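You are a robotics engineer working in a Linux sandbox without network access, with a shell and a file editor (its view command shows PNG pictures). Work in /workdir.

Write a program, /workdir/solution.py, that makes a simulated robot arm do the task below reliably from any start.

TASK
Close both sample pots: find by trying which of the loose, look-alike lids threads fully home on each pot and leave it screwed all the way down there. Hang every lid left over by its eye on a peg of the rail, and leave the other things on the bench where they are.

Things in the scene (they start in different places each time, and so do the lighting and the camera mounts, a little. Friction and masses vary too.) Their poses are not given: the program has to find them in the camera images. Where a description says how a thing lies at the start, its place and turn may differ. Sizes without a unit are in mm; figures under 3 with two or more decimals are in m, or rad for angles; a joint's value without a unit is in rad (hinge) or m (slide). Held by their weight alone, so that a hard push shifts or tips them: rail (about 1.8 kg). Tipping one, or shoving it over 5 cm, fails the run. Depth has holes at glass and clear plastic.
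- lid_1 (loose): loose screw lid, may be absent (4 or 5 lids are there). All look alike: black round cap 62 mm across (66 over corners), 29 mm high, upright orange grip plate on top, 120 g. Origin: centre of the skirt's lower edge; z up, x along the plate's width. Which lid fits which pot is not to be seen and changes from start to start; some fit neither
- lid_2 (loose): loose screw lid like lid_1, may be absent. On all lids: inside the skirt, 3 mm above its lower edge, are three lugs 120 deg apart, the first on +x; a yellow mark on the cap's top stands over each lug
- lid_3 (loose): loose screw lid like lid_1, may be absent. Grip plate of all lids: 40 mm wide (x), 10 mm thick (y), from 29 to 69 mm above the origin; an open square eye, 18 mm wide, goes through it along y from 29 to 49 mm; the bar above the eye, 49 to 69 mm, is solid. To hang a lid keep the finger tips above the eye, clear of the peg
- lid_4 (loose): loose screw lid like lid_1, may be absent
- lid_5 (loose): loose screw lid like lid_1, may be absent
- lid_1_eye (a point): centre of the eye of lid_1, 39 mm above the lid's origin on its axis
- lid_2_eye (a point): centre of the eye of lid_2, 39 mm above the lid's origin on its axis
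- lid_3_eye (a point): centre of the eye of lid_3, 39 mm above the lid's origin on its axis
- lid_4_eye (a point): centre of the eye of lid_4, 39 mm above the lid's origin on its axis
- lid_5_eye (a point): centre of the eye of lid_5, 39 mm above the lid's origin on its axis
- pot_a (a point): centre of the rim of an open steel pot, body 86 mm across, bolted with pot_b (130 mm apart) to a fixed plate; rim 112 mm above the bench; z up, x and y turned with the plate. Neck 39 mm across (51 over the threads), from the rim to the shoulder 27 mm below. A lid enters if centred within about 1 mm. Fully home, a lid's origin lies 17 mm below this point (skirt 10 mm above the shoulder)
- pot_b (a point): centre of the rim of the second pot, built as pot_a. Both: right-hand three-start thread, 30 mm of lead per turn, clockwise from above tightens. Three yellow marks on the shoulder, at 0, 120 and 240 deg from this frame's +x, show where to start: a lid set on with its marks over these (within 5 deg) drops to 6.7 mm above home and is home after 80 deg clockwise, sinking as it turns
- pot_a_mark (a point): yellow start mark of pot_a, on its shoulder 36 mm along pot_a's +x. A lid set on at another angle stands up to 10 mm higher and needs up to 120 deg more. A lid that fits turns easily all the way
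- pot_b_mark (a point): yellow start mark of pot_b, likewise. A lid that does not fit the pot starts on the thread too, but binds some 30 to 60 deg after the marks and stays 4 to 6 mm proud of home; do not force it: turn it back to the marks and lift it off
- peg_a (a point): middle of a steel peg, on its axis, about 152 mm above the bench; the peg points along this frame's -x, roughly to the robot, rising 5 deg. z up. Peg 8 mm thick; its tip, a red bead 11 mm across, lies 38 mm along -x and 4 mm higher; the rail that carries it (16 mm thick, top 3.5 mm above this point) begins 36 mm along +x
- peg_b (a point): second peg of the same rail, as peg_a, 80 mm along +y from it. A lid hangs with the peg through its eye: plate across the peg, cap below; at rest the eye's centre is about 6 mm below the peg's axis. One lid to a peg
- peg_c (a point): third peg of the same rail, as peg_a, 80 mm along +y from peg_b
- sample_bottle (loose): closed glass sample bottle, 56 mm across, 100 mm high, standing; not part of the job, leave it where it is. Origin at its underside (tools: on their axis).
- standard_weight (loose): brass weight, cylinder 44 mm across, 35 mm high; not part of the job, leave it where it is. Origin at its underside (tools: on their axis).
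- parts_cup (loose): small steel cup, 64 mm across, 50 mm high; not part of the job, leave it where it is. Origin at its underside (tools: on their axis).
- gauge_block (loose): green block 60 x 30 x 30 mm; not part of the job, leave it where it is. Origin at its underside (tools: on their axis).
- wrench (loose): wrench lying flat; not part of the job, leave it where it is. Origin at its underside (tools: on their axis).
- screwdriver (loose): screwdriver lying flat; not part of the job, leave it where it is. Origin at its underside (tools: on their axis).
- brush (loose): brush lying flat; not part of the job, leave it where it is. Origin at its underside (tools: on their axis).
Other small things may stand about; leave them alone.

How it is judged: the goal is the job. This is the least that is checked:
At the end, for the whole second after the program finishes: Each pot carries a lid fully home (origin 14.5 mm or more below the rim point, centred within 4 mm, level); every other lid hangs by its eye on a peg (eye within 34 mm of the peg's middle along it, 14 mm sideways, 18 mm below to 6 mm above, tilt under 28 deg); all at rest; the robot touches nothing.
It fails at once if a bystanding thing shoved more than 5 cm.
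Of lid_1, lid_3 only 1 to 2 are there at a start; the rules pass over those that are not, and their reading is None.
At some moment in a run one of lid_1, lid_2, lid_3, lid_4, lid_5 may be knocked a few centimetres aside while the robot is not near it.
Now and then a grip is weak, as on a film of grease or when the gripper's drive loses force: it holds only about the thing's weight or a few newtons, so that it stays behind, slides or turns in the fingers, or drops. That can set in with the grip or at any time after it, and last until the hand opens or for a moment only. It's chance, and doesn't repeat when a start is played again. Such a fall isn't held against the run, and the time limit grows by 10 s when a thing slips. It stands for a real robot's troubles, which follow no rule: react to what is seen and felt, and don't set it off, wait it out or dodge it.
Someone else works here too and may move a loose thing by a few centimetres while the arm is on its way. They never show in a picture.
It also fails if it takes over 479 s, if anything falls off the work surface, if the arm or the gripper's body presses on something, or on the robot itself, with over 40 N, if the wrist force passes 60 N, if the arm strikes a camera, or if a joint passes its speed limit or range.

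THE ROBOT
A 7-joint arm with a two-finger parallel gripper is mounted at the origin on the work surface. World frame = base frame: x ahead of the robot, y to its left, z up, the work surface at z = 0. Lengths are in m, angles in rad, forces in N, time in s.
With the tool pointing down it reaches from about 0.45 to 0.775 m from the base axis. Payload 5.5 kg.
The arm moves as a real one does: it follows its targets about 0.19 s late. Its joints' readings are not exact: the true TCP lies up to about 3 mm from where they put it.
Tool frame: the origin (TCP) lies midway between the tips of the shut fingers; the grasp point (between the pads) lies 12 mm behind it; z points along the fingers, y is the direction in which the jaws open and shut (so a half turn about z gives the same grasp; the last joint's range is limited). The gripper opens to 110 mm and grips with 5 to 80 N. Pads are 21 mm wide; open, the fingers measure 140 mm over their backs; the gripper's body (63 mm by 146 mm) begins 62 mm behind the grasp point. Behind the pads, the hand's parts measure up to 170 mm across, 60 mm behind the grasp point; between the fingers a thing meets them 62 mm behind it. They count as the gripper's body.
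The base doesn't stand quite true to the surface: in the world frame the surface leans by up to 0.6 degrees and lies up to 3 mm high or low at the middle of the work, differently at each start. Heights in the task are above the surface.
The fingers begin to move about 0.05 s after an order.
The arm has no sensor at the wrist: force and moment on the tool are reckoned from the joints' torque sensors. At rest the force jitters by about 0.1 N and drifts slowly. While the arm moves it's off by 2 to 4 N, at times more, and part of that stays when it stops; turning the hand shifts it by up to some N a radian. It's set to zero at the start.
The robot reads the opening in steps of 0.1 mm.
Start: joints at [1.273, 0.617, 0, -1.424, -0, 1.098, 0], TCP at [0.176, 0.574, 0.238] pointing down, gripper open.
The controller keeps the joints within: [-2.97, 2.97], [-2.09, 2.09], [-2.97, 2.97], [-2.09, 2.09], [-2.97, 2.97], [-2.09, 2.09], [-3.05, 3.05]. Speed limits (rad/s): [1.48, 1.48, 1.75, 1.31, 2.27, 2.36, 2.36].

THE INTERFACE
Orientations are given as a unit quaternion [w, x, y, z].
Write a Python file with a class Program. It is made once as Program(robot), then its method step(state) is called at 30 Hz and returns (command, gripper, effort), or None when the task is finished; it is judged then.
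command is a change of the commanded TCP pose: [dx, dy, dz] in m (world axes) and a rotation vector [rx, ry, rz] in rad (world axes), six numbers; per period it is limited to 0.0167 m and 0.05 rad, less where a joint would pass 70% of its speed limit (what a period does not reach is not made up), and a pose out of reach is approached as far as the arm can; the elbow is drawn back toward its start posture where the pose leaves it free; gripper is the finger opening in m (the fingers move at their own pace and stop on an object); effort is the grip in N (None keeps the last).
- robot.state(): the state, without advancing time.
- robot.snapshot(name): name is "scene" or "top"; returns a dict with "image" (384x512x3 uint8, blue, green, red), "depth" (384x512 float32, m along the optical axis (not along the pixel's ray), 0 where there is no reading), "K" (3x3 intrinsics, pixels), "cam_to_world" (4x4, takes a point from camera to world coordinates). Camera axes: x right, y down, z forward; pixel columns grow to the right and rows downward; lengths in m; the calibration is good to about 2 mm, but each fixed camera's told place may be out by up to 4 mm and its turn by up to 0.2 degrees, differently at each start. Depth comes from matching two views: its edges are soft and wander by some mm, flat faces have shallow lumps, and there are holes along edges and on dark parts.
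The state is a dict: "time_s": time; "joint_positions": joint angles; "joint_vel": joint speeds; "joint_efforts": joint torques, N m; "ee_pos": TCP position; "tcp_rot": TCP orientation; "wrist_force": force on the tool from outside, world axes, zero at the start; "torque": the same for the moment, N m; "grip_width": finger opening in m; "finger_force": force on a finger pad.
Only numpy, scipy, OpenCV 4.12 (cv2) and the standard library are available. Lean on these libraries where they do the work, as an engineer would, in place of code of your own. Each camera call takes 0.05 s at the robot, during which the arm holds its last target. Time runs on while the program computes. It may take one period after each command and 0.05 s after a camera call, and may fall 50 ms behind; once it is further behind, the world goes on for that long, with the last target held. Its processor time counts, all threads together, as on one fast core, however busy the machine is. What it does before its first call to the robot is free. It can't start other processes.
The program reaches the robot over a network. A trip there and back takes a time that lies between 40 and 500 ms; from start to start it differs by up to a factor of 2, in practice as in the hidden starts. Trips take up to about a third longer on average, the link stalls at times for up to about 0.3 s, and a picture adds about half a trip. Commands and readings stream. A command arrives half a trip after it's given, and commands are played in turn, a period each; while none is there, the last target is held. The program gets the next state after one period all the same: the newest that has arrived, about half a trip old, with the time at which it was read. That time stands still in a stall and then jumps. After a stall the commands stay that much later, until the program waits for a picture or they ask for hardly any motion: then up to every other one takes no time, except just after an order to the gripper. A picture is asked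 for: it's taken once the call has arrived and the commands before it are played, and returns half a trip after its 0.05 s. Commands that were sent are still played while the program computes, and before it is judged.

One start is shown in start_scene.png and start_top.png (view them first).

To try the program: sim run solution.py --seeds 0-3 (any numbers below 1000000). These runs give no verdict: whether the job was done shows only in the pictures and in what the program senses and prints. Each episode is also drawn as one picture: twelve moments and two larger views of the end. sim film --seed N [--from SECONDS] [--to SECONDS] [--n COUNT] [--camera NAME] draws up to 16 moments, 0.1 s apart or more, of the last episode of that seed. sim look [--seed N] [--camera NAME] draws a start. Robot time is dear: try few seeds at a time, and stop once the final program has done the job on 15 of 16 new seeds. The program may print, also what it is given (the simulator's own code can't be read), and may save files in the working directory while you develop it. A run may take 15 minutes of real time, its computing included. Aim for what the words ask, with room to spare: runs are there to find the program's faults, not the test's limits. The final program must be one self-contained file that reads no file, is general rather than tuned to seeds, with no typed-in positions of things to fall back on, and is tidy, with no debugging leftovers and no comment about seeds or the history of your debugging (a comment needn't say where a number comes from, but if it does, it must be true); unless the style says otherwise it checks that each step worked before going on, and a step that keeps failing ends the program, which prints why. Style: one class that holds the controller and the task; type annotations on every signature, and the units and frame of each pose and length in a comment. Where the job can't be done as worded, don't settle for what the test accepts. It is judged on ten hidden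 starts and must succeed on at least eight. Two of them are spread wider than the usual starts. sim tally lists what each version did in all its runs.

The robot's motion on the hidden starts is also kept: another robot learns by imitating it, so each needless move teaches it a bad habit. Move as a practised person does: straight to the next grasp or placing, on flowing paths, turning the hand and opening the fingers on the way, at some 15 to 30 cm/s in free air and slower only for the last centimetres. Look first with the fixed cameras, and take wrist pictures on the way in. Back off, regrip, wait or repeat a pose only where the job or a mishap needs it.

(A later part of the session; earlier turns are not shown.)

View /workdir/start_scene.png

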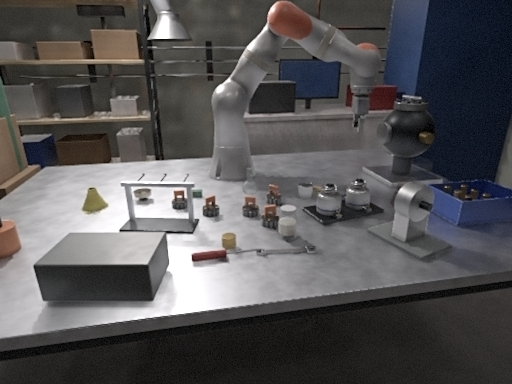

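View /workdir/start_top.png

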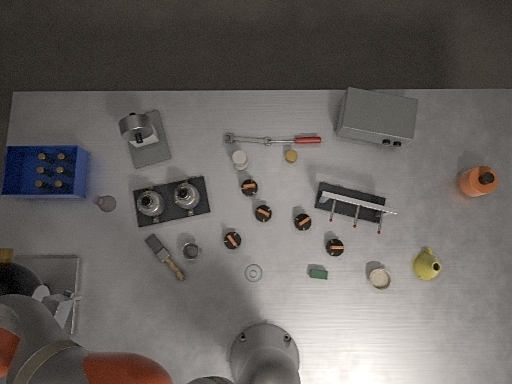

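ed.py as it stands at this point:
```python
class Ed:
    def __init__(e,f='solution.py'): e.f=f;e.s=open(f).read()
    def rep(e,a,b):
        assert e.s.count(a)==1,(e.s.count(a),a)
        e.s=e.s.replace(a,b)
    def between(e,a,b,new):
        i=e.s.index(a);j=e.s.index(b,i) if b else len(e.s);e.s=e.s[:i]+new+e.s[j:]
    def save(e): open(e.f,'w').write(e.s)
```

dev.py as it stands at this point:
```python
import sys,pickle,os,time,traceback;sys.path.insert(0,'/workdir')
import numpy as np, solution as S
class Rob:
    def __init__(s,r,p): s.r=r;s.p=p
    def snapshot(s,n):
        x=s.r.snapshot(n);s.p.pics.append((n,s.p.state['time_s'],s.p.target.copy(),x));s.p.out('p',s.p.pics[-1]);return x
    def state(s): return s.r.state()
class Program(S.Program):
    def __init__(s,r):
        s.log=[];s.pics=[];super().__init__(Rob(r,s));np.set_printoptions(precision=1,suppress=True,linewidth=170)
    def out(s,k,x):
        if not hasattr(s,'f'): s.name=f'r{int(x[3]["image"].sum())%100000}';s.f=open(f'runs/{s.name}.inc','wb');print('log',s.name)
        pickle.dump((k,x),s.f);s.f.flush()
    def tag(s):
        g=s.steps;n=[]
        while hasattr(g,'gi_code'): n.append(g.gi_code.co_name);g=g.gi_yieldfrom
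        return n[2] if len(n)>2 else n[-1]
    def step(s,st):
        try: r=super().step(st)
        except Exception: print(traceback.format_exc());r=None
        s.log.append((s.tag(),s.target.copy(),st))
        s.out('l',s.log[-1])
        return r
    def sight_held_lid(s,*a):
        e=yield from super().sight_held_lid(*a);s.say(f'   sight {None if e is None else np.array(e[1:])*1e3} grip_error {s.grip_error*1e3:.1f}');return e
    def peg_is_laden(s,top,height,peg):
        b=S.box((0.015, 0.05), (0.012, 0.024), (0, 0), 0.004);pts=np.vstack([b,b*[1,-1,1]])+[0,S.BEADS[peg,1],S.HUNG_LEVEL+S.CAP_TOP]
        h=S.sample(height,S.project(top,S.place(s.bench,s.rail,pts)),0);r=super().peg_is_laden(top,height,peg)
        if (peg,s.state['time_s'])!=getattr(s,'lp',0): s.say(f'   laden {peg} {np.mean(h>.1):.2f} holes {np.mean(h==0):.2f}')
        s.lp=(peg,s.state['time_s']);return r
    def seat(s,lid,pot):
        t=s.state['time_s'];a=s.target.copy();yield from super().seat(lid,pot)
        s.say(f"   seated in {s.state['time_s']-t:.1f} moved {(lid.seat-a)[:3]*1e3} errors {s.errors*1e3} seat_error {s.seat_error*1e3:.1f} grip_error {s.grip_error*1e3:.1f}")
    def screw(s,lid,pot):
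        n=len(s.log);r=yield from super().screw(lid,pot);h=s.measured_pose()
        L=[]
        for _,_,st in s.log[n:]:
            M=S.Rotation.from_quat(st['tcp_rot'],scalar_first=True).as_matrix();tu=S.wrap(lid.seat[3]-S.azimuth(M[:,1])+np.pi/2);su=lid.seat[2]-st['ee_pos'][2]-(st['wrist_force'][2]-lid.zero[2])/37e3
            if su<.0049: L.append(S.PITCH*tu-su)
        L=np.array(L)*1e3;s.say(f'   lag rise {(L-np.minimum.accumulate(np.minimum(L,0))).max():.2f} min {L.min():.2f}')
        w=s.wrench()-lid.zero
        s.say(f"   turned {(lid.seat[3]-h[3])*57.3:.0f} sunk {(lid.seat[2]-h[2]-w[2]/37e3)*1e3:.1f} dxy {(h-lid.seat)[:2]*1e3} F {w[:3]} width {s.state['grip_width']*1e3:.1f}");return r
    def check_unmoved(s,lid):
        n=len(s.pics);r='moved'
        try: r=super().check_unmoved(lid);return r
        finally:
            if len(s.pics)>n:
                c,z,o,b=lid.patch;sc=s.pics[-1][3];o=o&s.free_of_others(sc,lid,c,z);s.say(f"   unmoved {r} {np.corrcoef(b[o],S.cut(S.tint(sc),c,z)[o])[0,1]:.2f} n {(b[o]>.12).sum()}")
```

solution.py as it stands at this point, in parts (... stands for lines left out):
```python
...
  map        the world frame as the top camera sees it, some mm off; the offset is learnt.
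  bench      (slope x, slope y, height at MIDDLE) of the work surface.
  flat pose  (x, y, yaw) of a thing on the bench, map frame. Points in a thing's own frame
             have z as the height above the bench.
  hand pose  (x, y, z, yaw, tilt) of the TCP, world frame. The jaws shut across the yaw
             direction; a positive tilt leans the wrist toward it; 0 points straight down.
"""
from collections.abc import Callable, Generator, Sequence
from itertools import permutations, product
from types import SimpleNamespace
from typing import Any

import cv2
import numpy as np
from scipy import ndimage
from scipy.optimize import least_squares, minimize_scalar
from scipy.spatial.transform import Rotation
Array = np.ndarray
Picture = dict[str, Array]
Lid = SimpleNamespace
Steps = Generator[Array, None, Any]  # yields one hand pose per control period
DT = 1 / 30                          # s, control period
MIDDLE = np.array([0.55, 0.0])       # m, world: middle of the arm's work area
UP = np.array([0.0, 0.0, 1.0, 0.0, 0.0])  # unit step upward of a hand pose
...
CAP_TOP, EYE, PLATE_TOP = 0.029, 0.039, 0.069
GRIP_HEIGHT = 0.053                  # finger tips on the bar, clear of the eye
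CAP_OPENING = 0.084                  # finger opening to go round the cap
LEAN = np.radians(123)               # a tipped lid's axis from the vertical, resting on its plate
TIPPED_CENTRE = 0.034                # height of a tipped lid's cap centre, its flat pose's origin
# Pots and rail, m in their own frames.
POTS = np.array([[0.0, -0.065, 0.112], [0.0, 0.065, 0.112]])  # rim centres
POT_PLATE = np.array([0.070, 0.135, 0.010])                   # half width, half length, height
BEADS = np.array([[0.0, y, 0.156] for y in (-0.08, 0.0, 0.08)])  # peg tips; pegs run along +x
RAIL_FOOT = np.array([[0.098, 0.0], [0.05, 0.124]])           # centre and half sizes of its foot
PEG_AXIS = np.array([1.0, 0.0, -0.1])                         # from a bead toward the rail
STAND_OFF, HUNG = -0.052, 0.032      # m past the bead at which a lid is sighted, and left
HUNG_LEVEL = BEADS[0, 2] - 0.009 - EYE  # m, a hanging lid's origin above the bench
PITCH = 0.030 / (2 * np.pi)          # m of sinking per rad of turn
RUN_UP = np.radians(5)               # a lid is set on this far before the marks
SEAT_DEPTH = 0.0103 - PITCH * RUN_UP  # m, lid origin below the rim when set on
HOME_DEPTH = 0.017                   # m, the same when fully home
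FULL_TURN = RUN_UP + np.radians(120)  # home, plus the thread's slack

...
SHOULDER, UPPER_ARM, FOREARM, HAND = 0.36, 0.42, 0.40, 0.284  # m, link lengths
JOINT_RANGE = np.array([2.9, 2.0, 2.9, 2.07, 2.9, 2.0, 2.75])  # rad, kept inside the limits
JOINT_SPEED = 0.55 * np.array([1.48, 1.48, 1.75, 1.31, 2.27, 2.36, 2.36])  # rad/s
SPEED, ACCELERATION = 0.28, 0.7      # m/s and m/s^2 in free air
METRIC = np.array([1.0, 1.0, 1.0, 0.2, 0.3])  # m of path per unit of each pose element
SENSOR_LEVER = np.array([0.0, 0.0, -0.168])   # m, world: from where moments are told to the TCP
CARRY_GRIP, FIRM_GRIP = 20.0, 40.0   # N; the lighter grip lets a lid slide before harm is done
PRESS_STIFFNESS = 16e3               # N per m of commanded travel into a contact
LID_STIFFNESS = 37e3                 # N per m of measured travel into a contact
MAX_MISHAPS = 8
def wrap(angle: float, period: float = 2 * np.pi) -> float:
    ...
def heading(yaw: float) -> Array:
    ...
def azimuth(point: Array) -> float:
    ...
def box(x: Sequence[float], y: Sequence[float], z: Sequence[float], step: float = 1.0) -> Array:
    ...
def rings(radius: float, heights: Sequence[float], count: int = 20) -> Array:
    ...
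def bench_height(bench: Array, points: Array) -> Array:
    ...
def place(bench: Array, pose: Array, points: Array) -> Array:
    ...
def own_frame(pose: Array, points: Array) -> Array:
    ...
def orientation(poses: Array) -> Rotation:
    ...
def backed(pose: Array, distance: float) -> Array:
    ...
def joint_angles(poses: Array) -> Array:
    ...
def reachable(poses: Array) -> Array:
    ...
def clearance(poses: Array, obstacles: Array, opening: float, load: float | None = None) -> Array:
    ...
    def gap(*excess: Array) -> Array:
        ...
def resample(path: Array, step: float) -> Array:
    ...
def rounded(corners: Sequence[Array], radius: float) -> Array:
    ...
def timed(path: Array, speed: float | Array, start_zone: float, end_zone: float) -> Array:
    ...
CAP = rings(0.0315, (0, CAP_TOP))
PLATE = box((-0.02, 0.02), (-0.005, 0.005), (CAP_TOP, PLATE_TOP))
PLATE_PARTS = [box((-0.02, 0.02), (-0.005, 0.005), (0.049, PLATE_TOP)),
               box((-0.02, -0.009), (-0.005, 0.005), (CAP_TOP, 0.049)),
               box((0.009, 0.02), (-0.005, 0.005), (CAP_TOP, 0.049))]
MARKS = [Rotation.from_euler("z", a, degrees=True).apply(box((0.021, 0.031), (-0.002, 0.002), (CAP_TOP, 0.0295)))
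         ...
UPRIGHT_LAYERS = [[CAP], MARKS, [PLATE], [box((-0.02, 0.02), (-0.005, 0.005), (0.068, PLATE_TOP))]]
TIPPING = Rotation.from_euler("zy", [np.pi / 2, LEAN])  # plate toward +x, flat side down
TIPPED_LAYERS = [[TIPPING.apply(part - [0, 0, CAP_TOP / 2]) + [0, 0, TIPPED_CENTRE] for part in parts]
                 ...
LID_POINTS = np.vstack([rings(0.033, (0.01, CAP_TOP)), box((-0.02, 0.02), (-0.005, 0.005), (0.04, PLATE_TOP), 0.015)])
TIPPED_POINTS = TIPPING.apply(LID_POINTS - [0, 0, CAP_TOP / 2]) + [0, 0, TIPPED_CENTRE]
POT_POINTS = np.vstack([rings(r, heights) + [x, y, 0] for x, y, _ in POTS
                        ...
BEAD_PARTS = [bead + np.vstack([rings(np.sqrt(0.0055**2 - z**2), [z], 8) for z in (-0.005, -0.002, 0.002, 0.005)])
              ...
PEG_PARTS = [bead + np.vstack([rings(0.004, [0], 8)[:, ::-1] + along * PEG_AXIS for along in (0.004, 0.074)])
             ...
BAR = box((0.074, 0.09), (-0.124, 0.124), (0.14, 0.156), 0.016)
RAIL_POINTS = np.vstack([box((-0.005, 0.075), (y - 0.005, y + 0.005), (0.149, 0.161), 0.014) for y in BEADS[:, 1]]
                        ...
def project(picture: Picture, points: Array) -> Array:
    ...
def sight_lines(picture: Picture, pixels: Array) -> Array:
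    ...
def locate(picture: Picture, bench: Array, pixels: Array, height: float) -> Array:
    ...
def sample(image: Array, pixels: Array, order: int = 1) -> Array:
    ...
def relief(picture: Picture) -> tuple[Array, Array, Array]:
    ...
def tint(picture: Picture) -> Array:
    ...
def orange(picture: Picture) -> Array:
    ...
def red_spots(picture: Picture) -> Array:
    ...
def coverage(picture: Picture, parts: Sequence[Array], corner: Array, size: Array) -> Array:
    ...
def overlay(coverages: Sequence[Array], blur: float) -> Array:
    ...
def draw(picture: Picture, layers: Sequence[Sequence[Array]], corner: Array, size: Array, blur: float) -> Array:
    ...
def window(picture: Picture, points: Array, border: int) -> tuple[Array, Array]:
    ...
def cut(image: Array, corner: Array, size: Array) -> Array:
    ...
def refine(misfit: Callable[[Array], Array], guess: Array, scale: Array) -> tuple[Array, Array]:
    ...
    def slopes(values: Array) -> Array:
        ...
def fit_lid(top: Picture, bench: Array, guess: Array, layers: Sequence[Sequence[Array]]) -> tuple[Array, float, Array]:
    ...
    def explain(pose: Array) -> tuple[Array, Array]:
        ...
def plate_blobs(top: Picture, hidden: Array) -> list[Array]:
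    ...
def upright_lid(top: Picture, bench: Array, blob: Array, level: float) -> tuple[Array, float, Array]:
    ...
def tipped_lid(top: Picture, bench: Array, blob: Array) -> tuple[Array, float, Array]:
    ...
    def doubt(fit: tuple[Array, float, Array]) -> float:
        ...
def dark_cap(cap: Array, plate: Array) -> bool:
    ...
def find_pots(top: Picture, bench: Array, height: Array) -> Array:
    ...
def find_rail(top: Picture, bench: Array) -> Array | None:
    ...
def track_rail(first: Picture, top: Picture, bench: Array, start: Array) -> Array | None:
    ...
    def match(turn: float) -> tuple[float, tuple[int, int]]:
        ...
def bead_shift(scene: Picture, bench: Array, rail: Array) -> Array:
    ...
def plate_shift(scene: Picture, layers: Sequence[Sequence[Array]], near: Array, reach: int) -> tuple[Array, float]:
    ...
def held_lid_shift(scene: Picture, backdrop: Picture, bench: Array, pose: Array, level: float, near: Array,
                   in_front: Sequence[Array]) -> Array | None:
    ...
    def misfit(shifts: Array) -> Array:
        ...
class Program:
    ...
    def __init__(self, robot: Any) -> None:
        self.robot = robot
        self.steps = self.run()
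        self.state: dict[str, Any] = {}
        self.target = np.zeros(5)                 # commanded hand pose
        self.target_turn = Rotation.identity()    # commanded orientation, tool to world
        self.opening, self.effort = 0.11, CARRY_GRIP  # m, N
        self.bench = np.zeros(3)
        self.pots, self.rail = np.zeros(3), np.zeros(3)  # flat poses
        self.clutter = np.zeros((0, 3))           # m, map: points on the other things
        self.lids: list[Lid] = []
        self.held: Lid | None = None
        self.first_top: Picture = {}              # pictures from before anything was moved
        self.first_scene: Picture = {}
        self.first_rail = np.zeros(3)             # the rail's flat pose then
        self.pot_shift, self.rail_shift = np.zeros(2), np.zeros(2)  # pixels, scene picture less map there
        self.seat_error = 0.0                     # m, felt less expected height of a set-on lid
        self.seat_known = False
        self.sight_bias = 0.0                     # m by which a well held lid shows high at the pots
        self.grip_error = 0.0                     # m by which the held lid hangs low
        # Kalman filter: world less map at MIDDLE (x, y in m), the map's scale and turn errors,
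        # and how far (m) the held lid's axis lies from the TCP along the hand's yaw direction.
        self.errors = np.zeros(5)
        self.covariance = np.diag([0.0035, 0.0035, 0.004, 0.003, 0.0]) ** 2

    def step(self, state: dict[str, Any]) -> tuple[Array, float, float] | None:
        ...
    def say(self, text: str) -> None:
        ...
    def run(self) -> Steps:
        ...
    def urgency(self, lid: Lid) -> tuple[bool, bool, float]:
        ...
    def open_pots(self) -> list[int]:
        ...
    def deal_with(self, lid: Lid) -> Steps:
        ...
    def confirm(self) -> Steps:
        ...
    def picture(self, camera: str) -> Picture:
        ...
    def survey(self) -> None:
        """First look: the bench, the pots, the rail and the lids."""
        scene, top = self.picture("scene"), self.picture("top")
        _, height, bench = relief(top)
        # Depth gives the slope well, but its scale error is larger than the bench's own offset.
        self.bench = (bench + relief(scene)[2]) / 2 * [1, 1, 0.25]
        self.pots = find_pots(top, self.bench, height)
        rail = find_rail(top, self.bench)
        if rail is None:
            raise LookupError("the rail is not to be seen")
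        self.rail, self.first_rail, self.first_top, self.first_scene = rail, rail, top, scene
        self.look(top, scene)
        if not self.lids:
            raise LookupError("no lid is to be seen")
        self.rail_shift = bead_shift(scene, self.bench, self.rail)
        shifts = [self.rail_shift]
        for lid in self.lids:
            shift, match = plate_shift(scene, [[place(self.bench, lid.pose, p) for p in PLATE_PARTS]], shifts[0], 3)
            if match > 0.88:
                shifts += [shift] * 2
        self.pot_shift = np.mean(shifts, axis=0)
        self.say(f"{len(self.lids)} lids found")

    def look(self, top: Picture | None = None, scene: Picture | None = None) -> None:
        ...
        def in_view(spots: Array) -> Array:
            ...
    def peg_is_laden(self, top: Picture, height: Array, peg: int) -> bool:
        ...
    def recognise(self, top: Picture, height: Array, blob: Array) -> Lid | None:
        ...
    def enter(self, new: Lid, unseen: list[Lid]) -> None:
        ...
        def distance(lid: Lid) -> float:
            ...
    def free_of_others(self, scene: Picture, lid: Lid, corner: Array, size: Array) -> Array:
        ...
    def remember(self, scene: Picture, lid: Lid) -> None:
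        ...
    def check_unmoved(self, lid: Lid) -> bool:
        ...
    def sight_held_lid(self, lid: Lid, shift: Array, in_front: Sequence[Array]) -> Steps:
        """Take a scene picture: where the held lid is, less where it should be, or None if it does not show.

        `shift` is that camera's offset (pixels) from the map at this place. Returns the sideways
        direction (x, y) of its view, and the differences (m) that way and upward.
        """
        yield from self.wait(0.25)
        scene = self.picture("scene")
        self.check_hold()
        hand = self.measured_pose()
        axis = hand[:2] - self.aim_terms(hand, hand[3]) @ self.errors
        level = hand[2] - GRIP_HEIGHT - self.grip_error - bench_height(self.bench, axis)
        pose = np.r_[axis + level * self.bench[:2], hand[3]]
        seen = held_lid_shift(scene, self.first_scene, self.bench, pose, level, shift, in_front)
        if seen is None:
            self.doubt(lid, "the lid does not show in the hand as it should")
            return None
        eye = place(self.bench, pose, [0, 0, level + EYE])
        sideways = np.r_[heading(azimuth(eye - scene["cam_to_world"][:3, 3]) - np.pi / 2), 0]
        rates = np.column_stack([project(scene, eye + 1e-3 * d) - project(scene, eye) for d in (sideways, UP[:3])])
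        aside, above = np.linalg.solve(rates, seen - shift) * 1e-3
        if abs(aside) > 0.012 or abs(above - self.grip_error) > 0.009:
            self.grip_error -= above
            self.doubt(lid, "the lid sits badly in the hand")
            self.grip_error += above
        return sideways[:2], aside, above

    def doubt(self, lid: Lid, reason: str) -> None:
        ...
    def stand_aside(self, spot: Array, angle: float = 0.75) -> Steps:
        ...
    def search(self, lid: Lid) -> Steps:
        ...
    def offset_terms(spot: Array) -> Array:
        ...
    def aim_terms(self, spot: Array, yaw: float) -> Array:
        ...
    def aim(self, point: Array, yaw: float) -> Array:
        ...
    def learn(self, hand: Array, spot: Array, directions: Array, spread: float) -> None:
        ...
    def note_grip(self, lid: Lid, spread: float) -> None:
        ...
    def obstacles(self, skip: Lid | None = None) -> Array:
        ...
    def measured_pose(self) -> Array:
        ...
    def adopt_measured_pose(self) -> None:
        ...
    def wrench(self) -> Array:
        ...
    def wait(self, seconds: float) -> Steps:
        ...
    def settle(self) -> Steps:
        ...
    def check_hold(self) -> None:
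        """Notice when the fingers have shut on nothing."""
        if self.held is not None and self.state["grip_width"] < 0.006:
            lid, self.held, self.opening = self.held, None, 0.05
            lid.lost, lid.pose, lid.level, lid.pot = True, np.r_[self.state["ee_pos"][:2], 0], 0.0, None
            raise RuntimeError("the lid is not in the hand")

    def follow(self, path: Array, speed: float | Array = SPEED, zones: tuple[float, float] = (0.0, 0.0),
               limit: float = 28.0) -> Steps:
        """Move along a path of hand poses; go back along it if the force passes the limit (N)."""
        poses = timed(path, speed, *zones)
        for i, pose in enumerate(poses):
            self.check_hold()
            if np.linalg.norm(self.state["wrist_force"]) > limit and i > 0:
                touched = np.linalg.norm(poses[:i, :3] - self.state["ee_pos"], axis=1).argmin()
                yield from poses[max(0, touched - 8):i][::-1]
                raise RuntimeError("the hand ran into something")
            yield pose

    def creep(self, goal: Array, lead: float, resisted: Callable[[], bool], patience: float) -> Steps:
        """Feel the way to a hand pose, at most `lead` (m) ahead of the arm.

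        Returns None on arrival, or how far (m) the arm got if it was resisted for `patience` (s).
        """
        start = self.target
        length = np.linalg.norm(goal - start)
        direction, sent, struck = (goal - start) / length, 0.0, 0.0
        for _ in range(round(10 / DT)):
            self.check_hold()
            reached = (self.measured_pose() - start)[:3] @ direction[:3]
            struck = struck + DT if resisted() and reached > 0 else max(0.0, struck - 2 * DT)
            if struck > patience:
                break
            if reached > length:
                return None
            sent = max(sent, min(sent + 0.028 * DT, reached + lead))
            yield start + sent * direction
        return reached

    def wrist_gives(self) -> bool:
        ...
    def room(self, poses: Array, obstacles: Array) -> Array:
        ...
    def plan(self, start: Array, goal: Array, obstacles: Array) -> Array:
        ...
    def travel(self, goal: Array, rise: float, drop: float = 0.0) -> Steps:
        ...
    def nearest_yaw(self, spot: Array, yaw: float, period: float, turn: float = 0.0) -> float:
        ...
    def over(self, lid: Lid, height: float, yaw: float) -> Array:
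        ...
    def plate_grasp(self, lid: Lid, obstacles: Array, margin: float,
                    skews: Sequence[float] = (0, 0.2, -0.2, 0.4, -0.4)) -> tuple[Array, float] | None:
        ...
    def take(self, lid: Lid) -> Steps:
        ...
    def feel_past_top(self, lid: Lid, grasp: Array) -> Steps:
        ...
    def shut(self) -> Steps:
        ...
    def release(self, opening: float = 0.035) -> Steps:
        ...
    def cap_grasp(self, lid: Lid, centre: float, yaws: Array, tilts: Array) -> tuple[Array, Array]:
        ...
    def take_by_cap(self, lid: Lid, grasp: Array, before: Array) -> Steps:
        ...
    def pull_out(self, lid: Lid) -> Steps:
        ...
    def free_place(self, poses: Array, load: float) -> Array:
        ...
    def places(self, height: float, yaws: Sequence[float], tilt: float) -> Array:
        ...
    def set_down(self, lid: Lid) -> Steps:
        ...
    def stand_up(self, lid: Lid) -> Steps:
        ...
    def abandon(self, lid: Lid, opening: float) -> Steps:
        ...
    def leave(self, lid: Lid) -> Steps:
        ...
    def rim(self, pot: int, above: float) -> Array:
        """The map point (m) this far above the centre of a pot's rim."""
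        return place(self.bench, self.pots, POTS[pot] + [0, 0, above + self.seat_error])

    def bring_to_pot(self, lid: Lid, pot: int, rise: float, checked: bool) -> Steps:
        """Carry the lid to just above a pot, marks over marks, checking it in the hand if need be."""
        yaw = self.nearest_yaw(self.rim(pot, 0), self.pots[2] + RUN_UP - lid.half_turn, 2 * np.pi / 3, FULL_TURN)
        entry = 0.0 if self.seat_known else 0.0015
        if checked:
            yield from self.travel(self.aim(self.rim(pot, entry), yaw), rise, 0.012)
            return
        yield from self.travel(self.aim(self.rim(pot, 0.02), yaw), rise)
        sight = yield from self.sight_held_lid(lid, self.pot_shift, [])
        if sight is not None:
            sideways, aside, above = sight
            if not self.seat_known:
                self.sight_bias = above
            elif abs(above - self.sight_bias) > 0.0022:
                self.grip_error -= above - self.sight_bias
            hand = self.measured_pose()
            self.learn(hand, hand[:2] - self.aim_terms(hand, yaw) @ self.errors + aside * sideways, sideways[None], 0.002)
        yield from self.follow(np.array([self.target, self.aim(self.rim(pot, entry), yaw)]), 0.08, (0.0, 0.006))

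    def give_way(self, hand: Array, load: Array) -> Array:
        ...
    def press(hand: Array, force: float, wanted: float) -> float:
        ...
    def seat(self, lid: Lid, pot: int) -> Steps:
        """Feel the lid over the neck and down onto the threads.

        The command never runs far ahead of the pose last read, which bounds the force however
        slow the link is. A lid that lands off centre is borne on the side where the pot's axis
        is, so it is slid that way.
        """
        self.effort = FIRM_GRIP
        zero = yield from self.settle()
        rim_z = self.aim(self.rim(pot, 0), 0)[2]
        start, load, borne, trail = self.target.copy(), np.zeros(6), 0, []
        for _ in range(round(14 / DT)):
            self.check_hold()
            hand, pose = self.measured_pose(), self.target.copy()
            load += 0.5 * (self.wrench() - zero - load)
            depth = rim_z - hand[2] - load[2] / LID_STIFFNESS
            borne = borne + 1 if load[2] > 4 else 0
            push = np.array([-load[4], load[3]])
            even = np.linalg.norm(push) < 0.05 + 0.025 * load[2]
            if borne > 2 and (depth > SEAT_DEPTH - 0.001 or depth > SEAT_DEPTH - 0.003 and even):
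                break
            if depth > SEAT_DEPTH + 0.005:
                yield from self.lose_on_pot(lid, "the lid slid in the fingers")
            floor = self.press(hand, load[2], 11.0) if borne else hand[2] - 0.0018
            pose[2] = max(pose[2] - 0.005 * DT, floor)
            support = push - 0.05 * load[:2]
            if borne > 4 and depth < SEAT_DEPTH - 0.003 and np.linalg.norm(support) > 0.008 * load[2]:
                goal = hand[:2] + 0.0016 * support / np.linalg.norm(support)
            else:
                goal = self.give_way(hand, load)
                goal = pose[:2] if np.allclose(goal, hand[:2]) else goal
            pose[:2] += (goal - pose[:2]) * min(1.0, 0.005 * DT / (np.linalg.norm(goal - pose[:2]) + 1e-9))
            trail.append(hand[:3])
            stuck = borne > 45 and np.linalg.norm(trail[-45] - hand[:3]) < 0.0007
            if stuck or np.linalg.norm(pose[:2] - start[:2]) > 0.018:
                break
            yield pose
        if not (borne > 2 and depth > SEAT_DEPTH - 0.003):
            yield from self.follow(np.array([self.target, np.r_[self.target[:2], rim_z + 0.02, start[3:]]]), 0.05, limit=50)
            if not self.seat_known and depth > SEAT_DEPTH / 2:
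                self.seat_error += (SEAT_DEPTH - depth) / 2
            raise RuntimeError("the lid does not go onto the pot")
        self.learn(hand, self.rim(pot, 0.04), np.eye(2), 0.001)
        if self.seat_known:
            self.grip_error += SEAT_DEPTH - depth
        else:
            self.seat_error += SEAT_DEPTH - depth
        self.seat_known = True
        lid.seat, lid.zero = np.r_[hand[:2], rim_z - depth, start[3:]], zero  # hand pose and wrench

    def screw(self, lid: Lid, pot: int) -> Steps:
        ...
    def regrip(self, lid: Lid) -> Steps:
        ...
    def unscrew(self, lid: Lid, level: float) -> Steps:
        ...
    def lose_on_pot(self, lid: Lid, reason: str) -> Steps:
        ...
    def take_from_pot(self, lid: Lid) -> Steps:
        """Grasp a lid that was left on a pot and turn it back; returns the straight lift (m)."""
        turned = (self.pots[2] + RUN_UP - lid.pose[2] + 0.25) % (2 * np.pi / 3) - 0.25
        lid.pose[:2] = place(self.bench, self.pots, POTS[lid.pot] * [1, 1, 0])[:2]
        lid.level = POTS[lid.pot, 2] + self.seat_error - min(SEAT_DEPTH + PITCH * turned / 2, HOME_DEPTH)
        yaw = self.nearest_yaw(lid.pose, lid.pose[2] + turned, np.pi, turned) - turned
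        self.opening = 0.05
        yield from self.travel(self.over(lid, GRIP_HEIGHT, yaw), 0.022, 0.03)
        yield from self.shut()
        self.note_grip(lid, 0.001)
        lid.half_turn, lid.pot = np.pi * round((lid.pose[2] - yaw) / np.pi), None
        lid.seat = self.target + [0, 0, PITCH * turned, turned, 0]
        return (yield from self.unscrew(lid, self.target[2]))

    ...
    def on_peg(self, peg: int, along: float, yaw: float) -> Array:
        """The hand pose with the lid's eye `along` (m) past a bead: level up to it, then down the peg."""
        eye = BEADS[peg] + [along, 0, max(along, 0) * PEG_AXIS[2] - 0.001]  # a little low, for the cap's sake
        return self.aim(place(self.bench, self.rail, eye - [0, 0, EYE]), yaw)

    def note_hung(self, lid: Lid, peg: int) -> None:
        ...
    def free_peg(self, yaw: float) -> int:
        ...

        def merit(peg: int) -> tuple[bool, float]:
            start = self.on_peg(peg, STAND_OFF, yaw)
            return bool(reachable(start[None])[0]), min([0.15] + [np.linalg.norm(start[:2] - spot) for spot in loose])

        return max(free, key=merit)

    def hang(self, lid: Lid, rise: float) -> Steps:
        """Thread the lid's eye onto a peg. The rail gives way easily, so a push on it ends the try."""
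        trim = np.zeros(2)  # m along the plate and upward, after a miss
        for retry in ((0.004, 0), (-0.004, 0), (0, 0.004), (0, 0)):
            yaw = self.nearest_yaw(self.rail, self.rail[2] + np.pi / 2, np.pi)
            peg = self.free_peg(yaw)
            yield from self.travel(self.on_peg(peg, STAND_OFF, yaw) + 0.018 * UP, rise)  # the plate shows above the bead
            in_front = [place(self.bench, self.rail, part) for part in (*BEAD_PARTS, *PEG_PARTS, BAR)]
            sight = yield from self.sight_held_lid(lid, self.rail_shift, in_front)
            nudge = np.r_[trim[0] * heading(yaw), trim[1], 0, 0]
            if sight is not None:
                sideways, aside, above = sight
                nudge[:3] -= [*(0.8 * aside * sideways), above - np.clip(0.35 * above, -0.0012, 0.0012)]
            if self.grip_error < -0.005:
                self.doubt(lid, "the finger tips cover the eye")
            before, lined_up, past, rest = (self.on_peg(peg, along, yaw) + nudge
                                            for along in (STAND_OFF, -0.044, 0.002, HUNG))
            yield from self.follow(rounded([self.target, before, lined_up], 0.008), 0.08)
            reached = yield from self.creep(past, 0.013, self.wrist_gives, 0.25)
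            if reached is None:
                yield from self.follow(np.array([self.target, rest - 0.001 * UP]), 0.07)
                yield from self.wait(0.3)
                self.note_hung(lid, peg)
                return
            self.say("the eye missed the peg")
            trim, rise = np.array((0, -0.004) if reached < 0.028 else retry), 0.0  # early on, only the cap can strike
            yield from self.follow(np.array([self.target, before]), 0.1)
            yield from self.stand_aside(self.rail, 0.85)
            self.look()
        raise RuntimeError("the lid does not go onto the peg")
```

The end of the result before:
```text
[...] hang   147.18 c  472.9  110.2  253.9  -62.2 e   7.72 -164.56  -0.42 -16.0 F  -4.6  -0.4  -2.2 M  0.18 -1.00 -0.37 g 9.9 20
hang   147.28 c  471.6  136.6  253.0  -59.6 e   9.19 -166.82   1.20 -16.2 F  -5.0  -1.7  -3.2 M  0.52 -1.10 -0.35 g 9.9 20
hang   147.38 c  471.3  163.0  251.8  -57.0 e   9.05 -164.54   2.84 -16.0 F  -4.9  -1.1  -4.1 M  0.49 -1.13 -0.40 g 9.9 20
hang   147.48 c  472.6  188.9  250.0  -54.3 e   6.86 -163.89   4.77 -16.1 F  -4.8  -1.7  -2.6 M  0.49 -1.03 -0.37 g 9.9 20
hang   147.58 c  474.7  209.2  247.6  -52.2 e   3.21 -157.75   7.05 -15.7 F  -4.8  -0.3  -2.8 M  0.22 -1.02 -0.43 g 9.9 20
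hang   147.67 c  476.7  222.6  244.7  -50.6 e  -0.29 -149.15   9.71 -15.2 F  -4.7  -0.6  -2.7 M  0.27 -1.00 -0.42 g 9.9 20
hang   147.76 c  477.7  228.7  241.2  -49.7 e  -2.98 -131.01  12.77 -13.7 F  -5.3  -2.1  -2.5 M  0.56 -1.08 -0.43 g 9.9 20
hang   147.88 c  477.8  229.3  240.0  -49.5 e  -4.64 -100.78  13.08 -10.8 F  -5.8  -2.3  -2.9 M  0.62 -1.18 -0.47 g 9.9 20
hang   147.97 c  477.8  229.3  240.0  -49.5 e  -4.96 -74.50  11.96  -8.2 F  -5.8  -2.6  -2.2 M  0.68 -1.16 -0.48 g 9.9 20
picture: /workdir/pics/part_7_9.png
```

```bash
cd /workdir && cat > p6.py <<'E'
from ed import Ed
e=Ed()
# calibration
e.between('''        self.rail_shift = bead_shift(scene, self.bench, self.rail)
''','''        self.say(f"{len(self.lids)} lids found")''','''        beads = bead_shift(scene, self.bench, self.rail)
        shifts, matches = zip(*[plate_shift(scene, [[place(self.bench, lid.pose, part) for part in PLATE_PARTS]], beads, 3)
                                for lid in self.lids], (beads, 0.73))
        self.pot_shift = np.average(shifts, axis=0, weights=np.maximum(np.array(matches) - 0.6, 0) ** 4)
        self.rail_shift = np.array([beads[0], self.pot_shift[1]])  # a half hidden bead tells its height poorly
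''')
e.between('''        self.seat_error = 0.0 ''','''        self.grip_error = 0.0   ''','''        self.sightings = [0.0005]                 # m by which held lids have shown high at the pots
''')
e.rep("POTS[pot] + [0, 0, above + self.seat_error])","POTS[pot] + [0, 0, above])")
e.rep("POTS[lid.pot, 2] + self.seat_error - min","POTS[lid.pot, 2] - min")
e.rep('''        entry = 0.0 if self.seat_known else 0.0015
''','')
e.rep("self.aim(self.rim(pot, entry), yaw), rise, 0.012)","self.aim(self.rim(pot, 0), yaw), rise, 0.012)")
e.rep("self.aim(self.rim(pot, entry), yaw)]), 0.08","self.aim(self.rim(pot, 0.001), yaw)]), 0.08")
e.between('''            if not self.seat_known:
                self.sight_bias = above''','''            hand = self.measured_pose()
            self.learn(hand, hand[:2]''','''            slid = np.median(self.sightings) - above
            self.sightings.append(above - self.grip_error)
            if slid > 0.003:
                self.grip_error += 0.85 * slid
''')
e.rep("if depth > SEAT_DEPTH + 0.005:","if depth > SEAT_DEPTH + 0.005 + max(self.grip_error, 0):")
e.rep('''            if not self.seat_known and depth > SEAT_DEPTH / 2:
                self.seat_error += (SEAT_DEPTH - depth) / 2
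''','')
e.between('''        if self.seat_known:
            self.grip_error +=''','''        lid.seat, lid.zero =''','''        self.grip_error += SEAT_DEPTH - depth
''')
# guard
e.between('''    def follow(self''','''    def creep(''','''    def follow(self, path: Array, speed: float | Array = SPEED, zones: tuple[float, float] = (0.0, 0.0),
               guarded: bool = True) -> Steps:
        """Move along a path of hand poses; if guarded, go back along it when the force jumps."""
        poses, forces = timed(path, speed, *zones), deque(maxlen=15)
        for i, pose in enumerate(poses):
            self.check_hold()
            reached = np.linalg.norm(poses[:i + 1, :3] - self.state["ee_pos"], axis=1).argmin()
            if guarded and np.linalg.norm(poses[reached, :3] - poses[0, :3]) > 0.006:
                forces.append(np.array(self.state["wrist_force"]))
                if np.linalg.norm(forces[-1] - forces[0]) > 22:
                    yield from poses[max(0, reached - 8):i][::-1]
                    raise RuntimeError("the hand ran into something")
            yield pose

''')
e.rep("from collections.abc","from collections import deque\nfrom collections.abc")
e.s=e.s.replace("limit=50","guarded=False").replace("limit=60","guarded=False")
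e.rep("max(along, 0) * PEG_AXIS[2] - 0.001]  # a little low, for the cap's sake","max(along, 0) * PEG_AXIS[2] - 0.0005]")
e.between('''    def hang(self''',None,'''    def hang(self, lid: Lid, rise: float) -> Steps:
        """Thread the lid's eye onto a peg. The rail gives way easily, so a push on it ends the try."""
        trim, lifts = np.zeros(2), []  # m along the plate and upward, after a miss; N, upward forces felt

        def resisted() -> bool:
            lifts.append(self.wrench()[2])
            return self.wrist_gives()

        for sidestep in (0.004, -0.004, 0.004, -0.004):
            yaw = self.nearest_yaw(self.rail, self.rail[2] + np.pi / 2, np.pi)
            peg = self.free_peg(yaw)
            yield from self.travel(self.on_peg(peg, STAND_OFF, yaw) + 0.018 * UP, rise)  # plate in view over the bead
            in_front = [place(self.bench, self.rail, part) for part in (*BEAD_PARTS, *PEG_PARTS, BAR)]
            sight = yield from self.sight_held_lid(lid, self.rail_shift, in_front)
            nudge, low = np.r_[trim[0] * heading(yaw), trim[1], 0, 0], 0.0
            if sight is not None:
                sideways, aside, above = sight
                low = RAIL_SIGHT_BIAS - above  # the height is known better than it is seen, unless the lid slid
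                nudge[:3] += [*(-0.8 * aside * sideways), low * np.interp(abs(low), (0.003, 0.007), (0.2, 0.7))]
            if self.grip_error < -0.005:
                self.doubt(lid, "the finger tips cover the eye")
            clear, before, lined_up, past, rest = (self.on_peg(peg, along, yaw) + nudge
                                                   for along in (-0.064, STAND_OFF, -0.044, 0.002, HUNG))
            yield from self.follow(rounded([self.target, before, lined_up], 0.008), 0.08)
            reached = yield from self.creep(past, 0.013, resisted, 0.25)
            if reached is None:
                yield from self.follow(np.array([self.target, rest - 0.0015 * UP]), 0.07)
                yield from self.wait(0.3)
                self.note_hung(lid, peg)
                return
            self.say("the eye missed the peg")
            lift, relief = lifts[-1] - lifts[-15:][0], 0.0
            if lift < -1.5 or reached < 0.028:  # early on, only the cap can strike
                relief, trim[1] = -0.005, trim[1] - 0.004
            elif trim[1] == 0 and (lift > 1.0 or low > 0.002):
                trim[1] = 0.004
            else:
                trim[0] = sidestep
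            yield from self.follow(np.array([self.target, self.target + relief * UP, clear + relief * UP]), 0.1)
            yield from self.stand_aside(self.rail, 0.85)
            self.look()
            rise = 0.0
        raise RuntimeError("the lid does not go onto the peg")
''')
e.rep("lift, relief = lifts","lift, ease = lifts");e.rep("relief, trim[1] = -0.005","ease, trim[1] = -0.005");e.rep("self.target + relief * UP, clear + relief * UP","self.target + ease * UP, clear + ease * UP")
e.rep('''HUNG_LEVEL = ''','''RAIL_SIGHT_BIAS = 0.0015             # m by which a well held lid shows high behind the pegs
HUNG_LEVEL = ''')
e.save()
d=Ed('dev.py');d.rep(" seat_error {s.seat_error*1e3:.1f}","");d.save()
E
python3 p6.py; grep -n "seat_known\|seat_error\|sight_bias" solution.py; python3 t8.py 9_542 7_499 8_497 10_556 11_586 12_464 r38267 r14310 r91027 r84274 | grep -v -e top -e found | awk '{printf "%s%s", ($1 ~ /^[0-9]+$/ ? " | " : "\n"), $0}' | sed 's/  */ /g; s/\] 0\.[0-9]*/]/g'; python3 - <<'E'
import pickle,glob,numpy as np
for f in sorted(glob.glob('/workdir/runs/*_*.pkl')+glob.glob('/workdir/runs/r*.pkl')):
    log,_=pickle.load(open(f,'rb'));F=np.array([s['wrist_force'] for _,_,s in log]);Z=np.array([s['ee_pos'] for _,_,s in log])
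    d=np.linalg.norm(F[14:]-F[:-14],axis=1);mv=np.linalg.norm(Z[4:-10]-Z[:-14],axis=1)>.006;d*=mv;i=d.argmax();print(f[14:],d[i].round(1),log[i+14][0],round(log[i+14][2]['time_s']),end='; ')
E
```

```text

9_542 [-0.1 -1.978] [-0.697 -1.978]10_556.pkl 5.4 hang 115; 11_586.pkl 27.2 take 68; 12_464.pkl 5.4 seat 17; 1_499.pkl 5.5 bring_to_pot 8; 2_542.pkl 5.1 bring_to_pot 26; 3_542.pkl 5.6 hang 38; 4_499.pkl 6.2 take 90; 5_556.pkl 5.7 hang 115; 6_497.pkl 5.5 bring_to_pot 111; 7_499.pkl 5.8 seat 18; 8_497.pkl 5.5 hang 84; 9_542.pkl 6.6 hang 45; r14310.pkl 40.9 search 20; r38267.pkl 6.1 take 4; r84274.pkl 40.1 hang 154; r91027.pkl 5.4 seat 21; 
Traceback (most recent call last):
  File "/workdir/t8.py", line 20, in <module>
    r=held_lid_shift(x,p.backdrop,p.bench,pose,level,sh,[place(p.bench,p.rail,q) for q in (*BEAD_PARTS,*PEG_PARTS,BAR)] if rail else [])
                       ^^^^^^^^^^
AttributeError: 'Program' object has no attribute 'backdrop'
```

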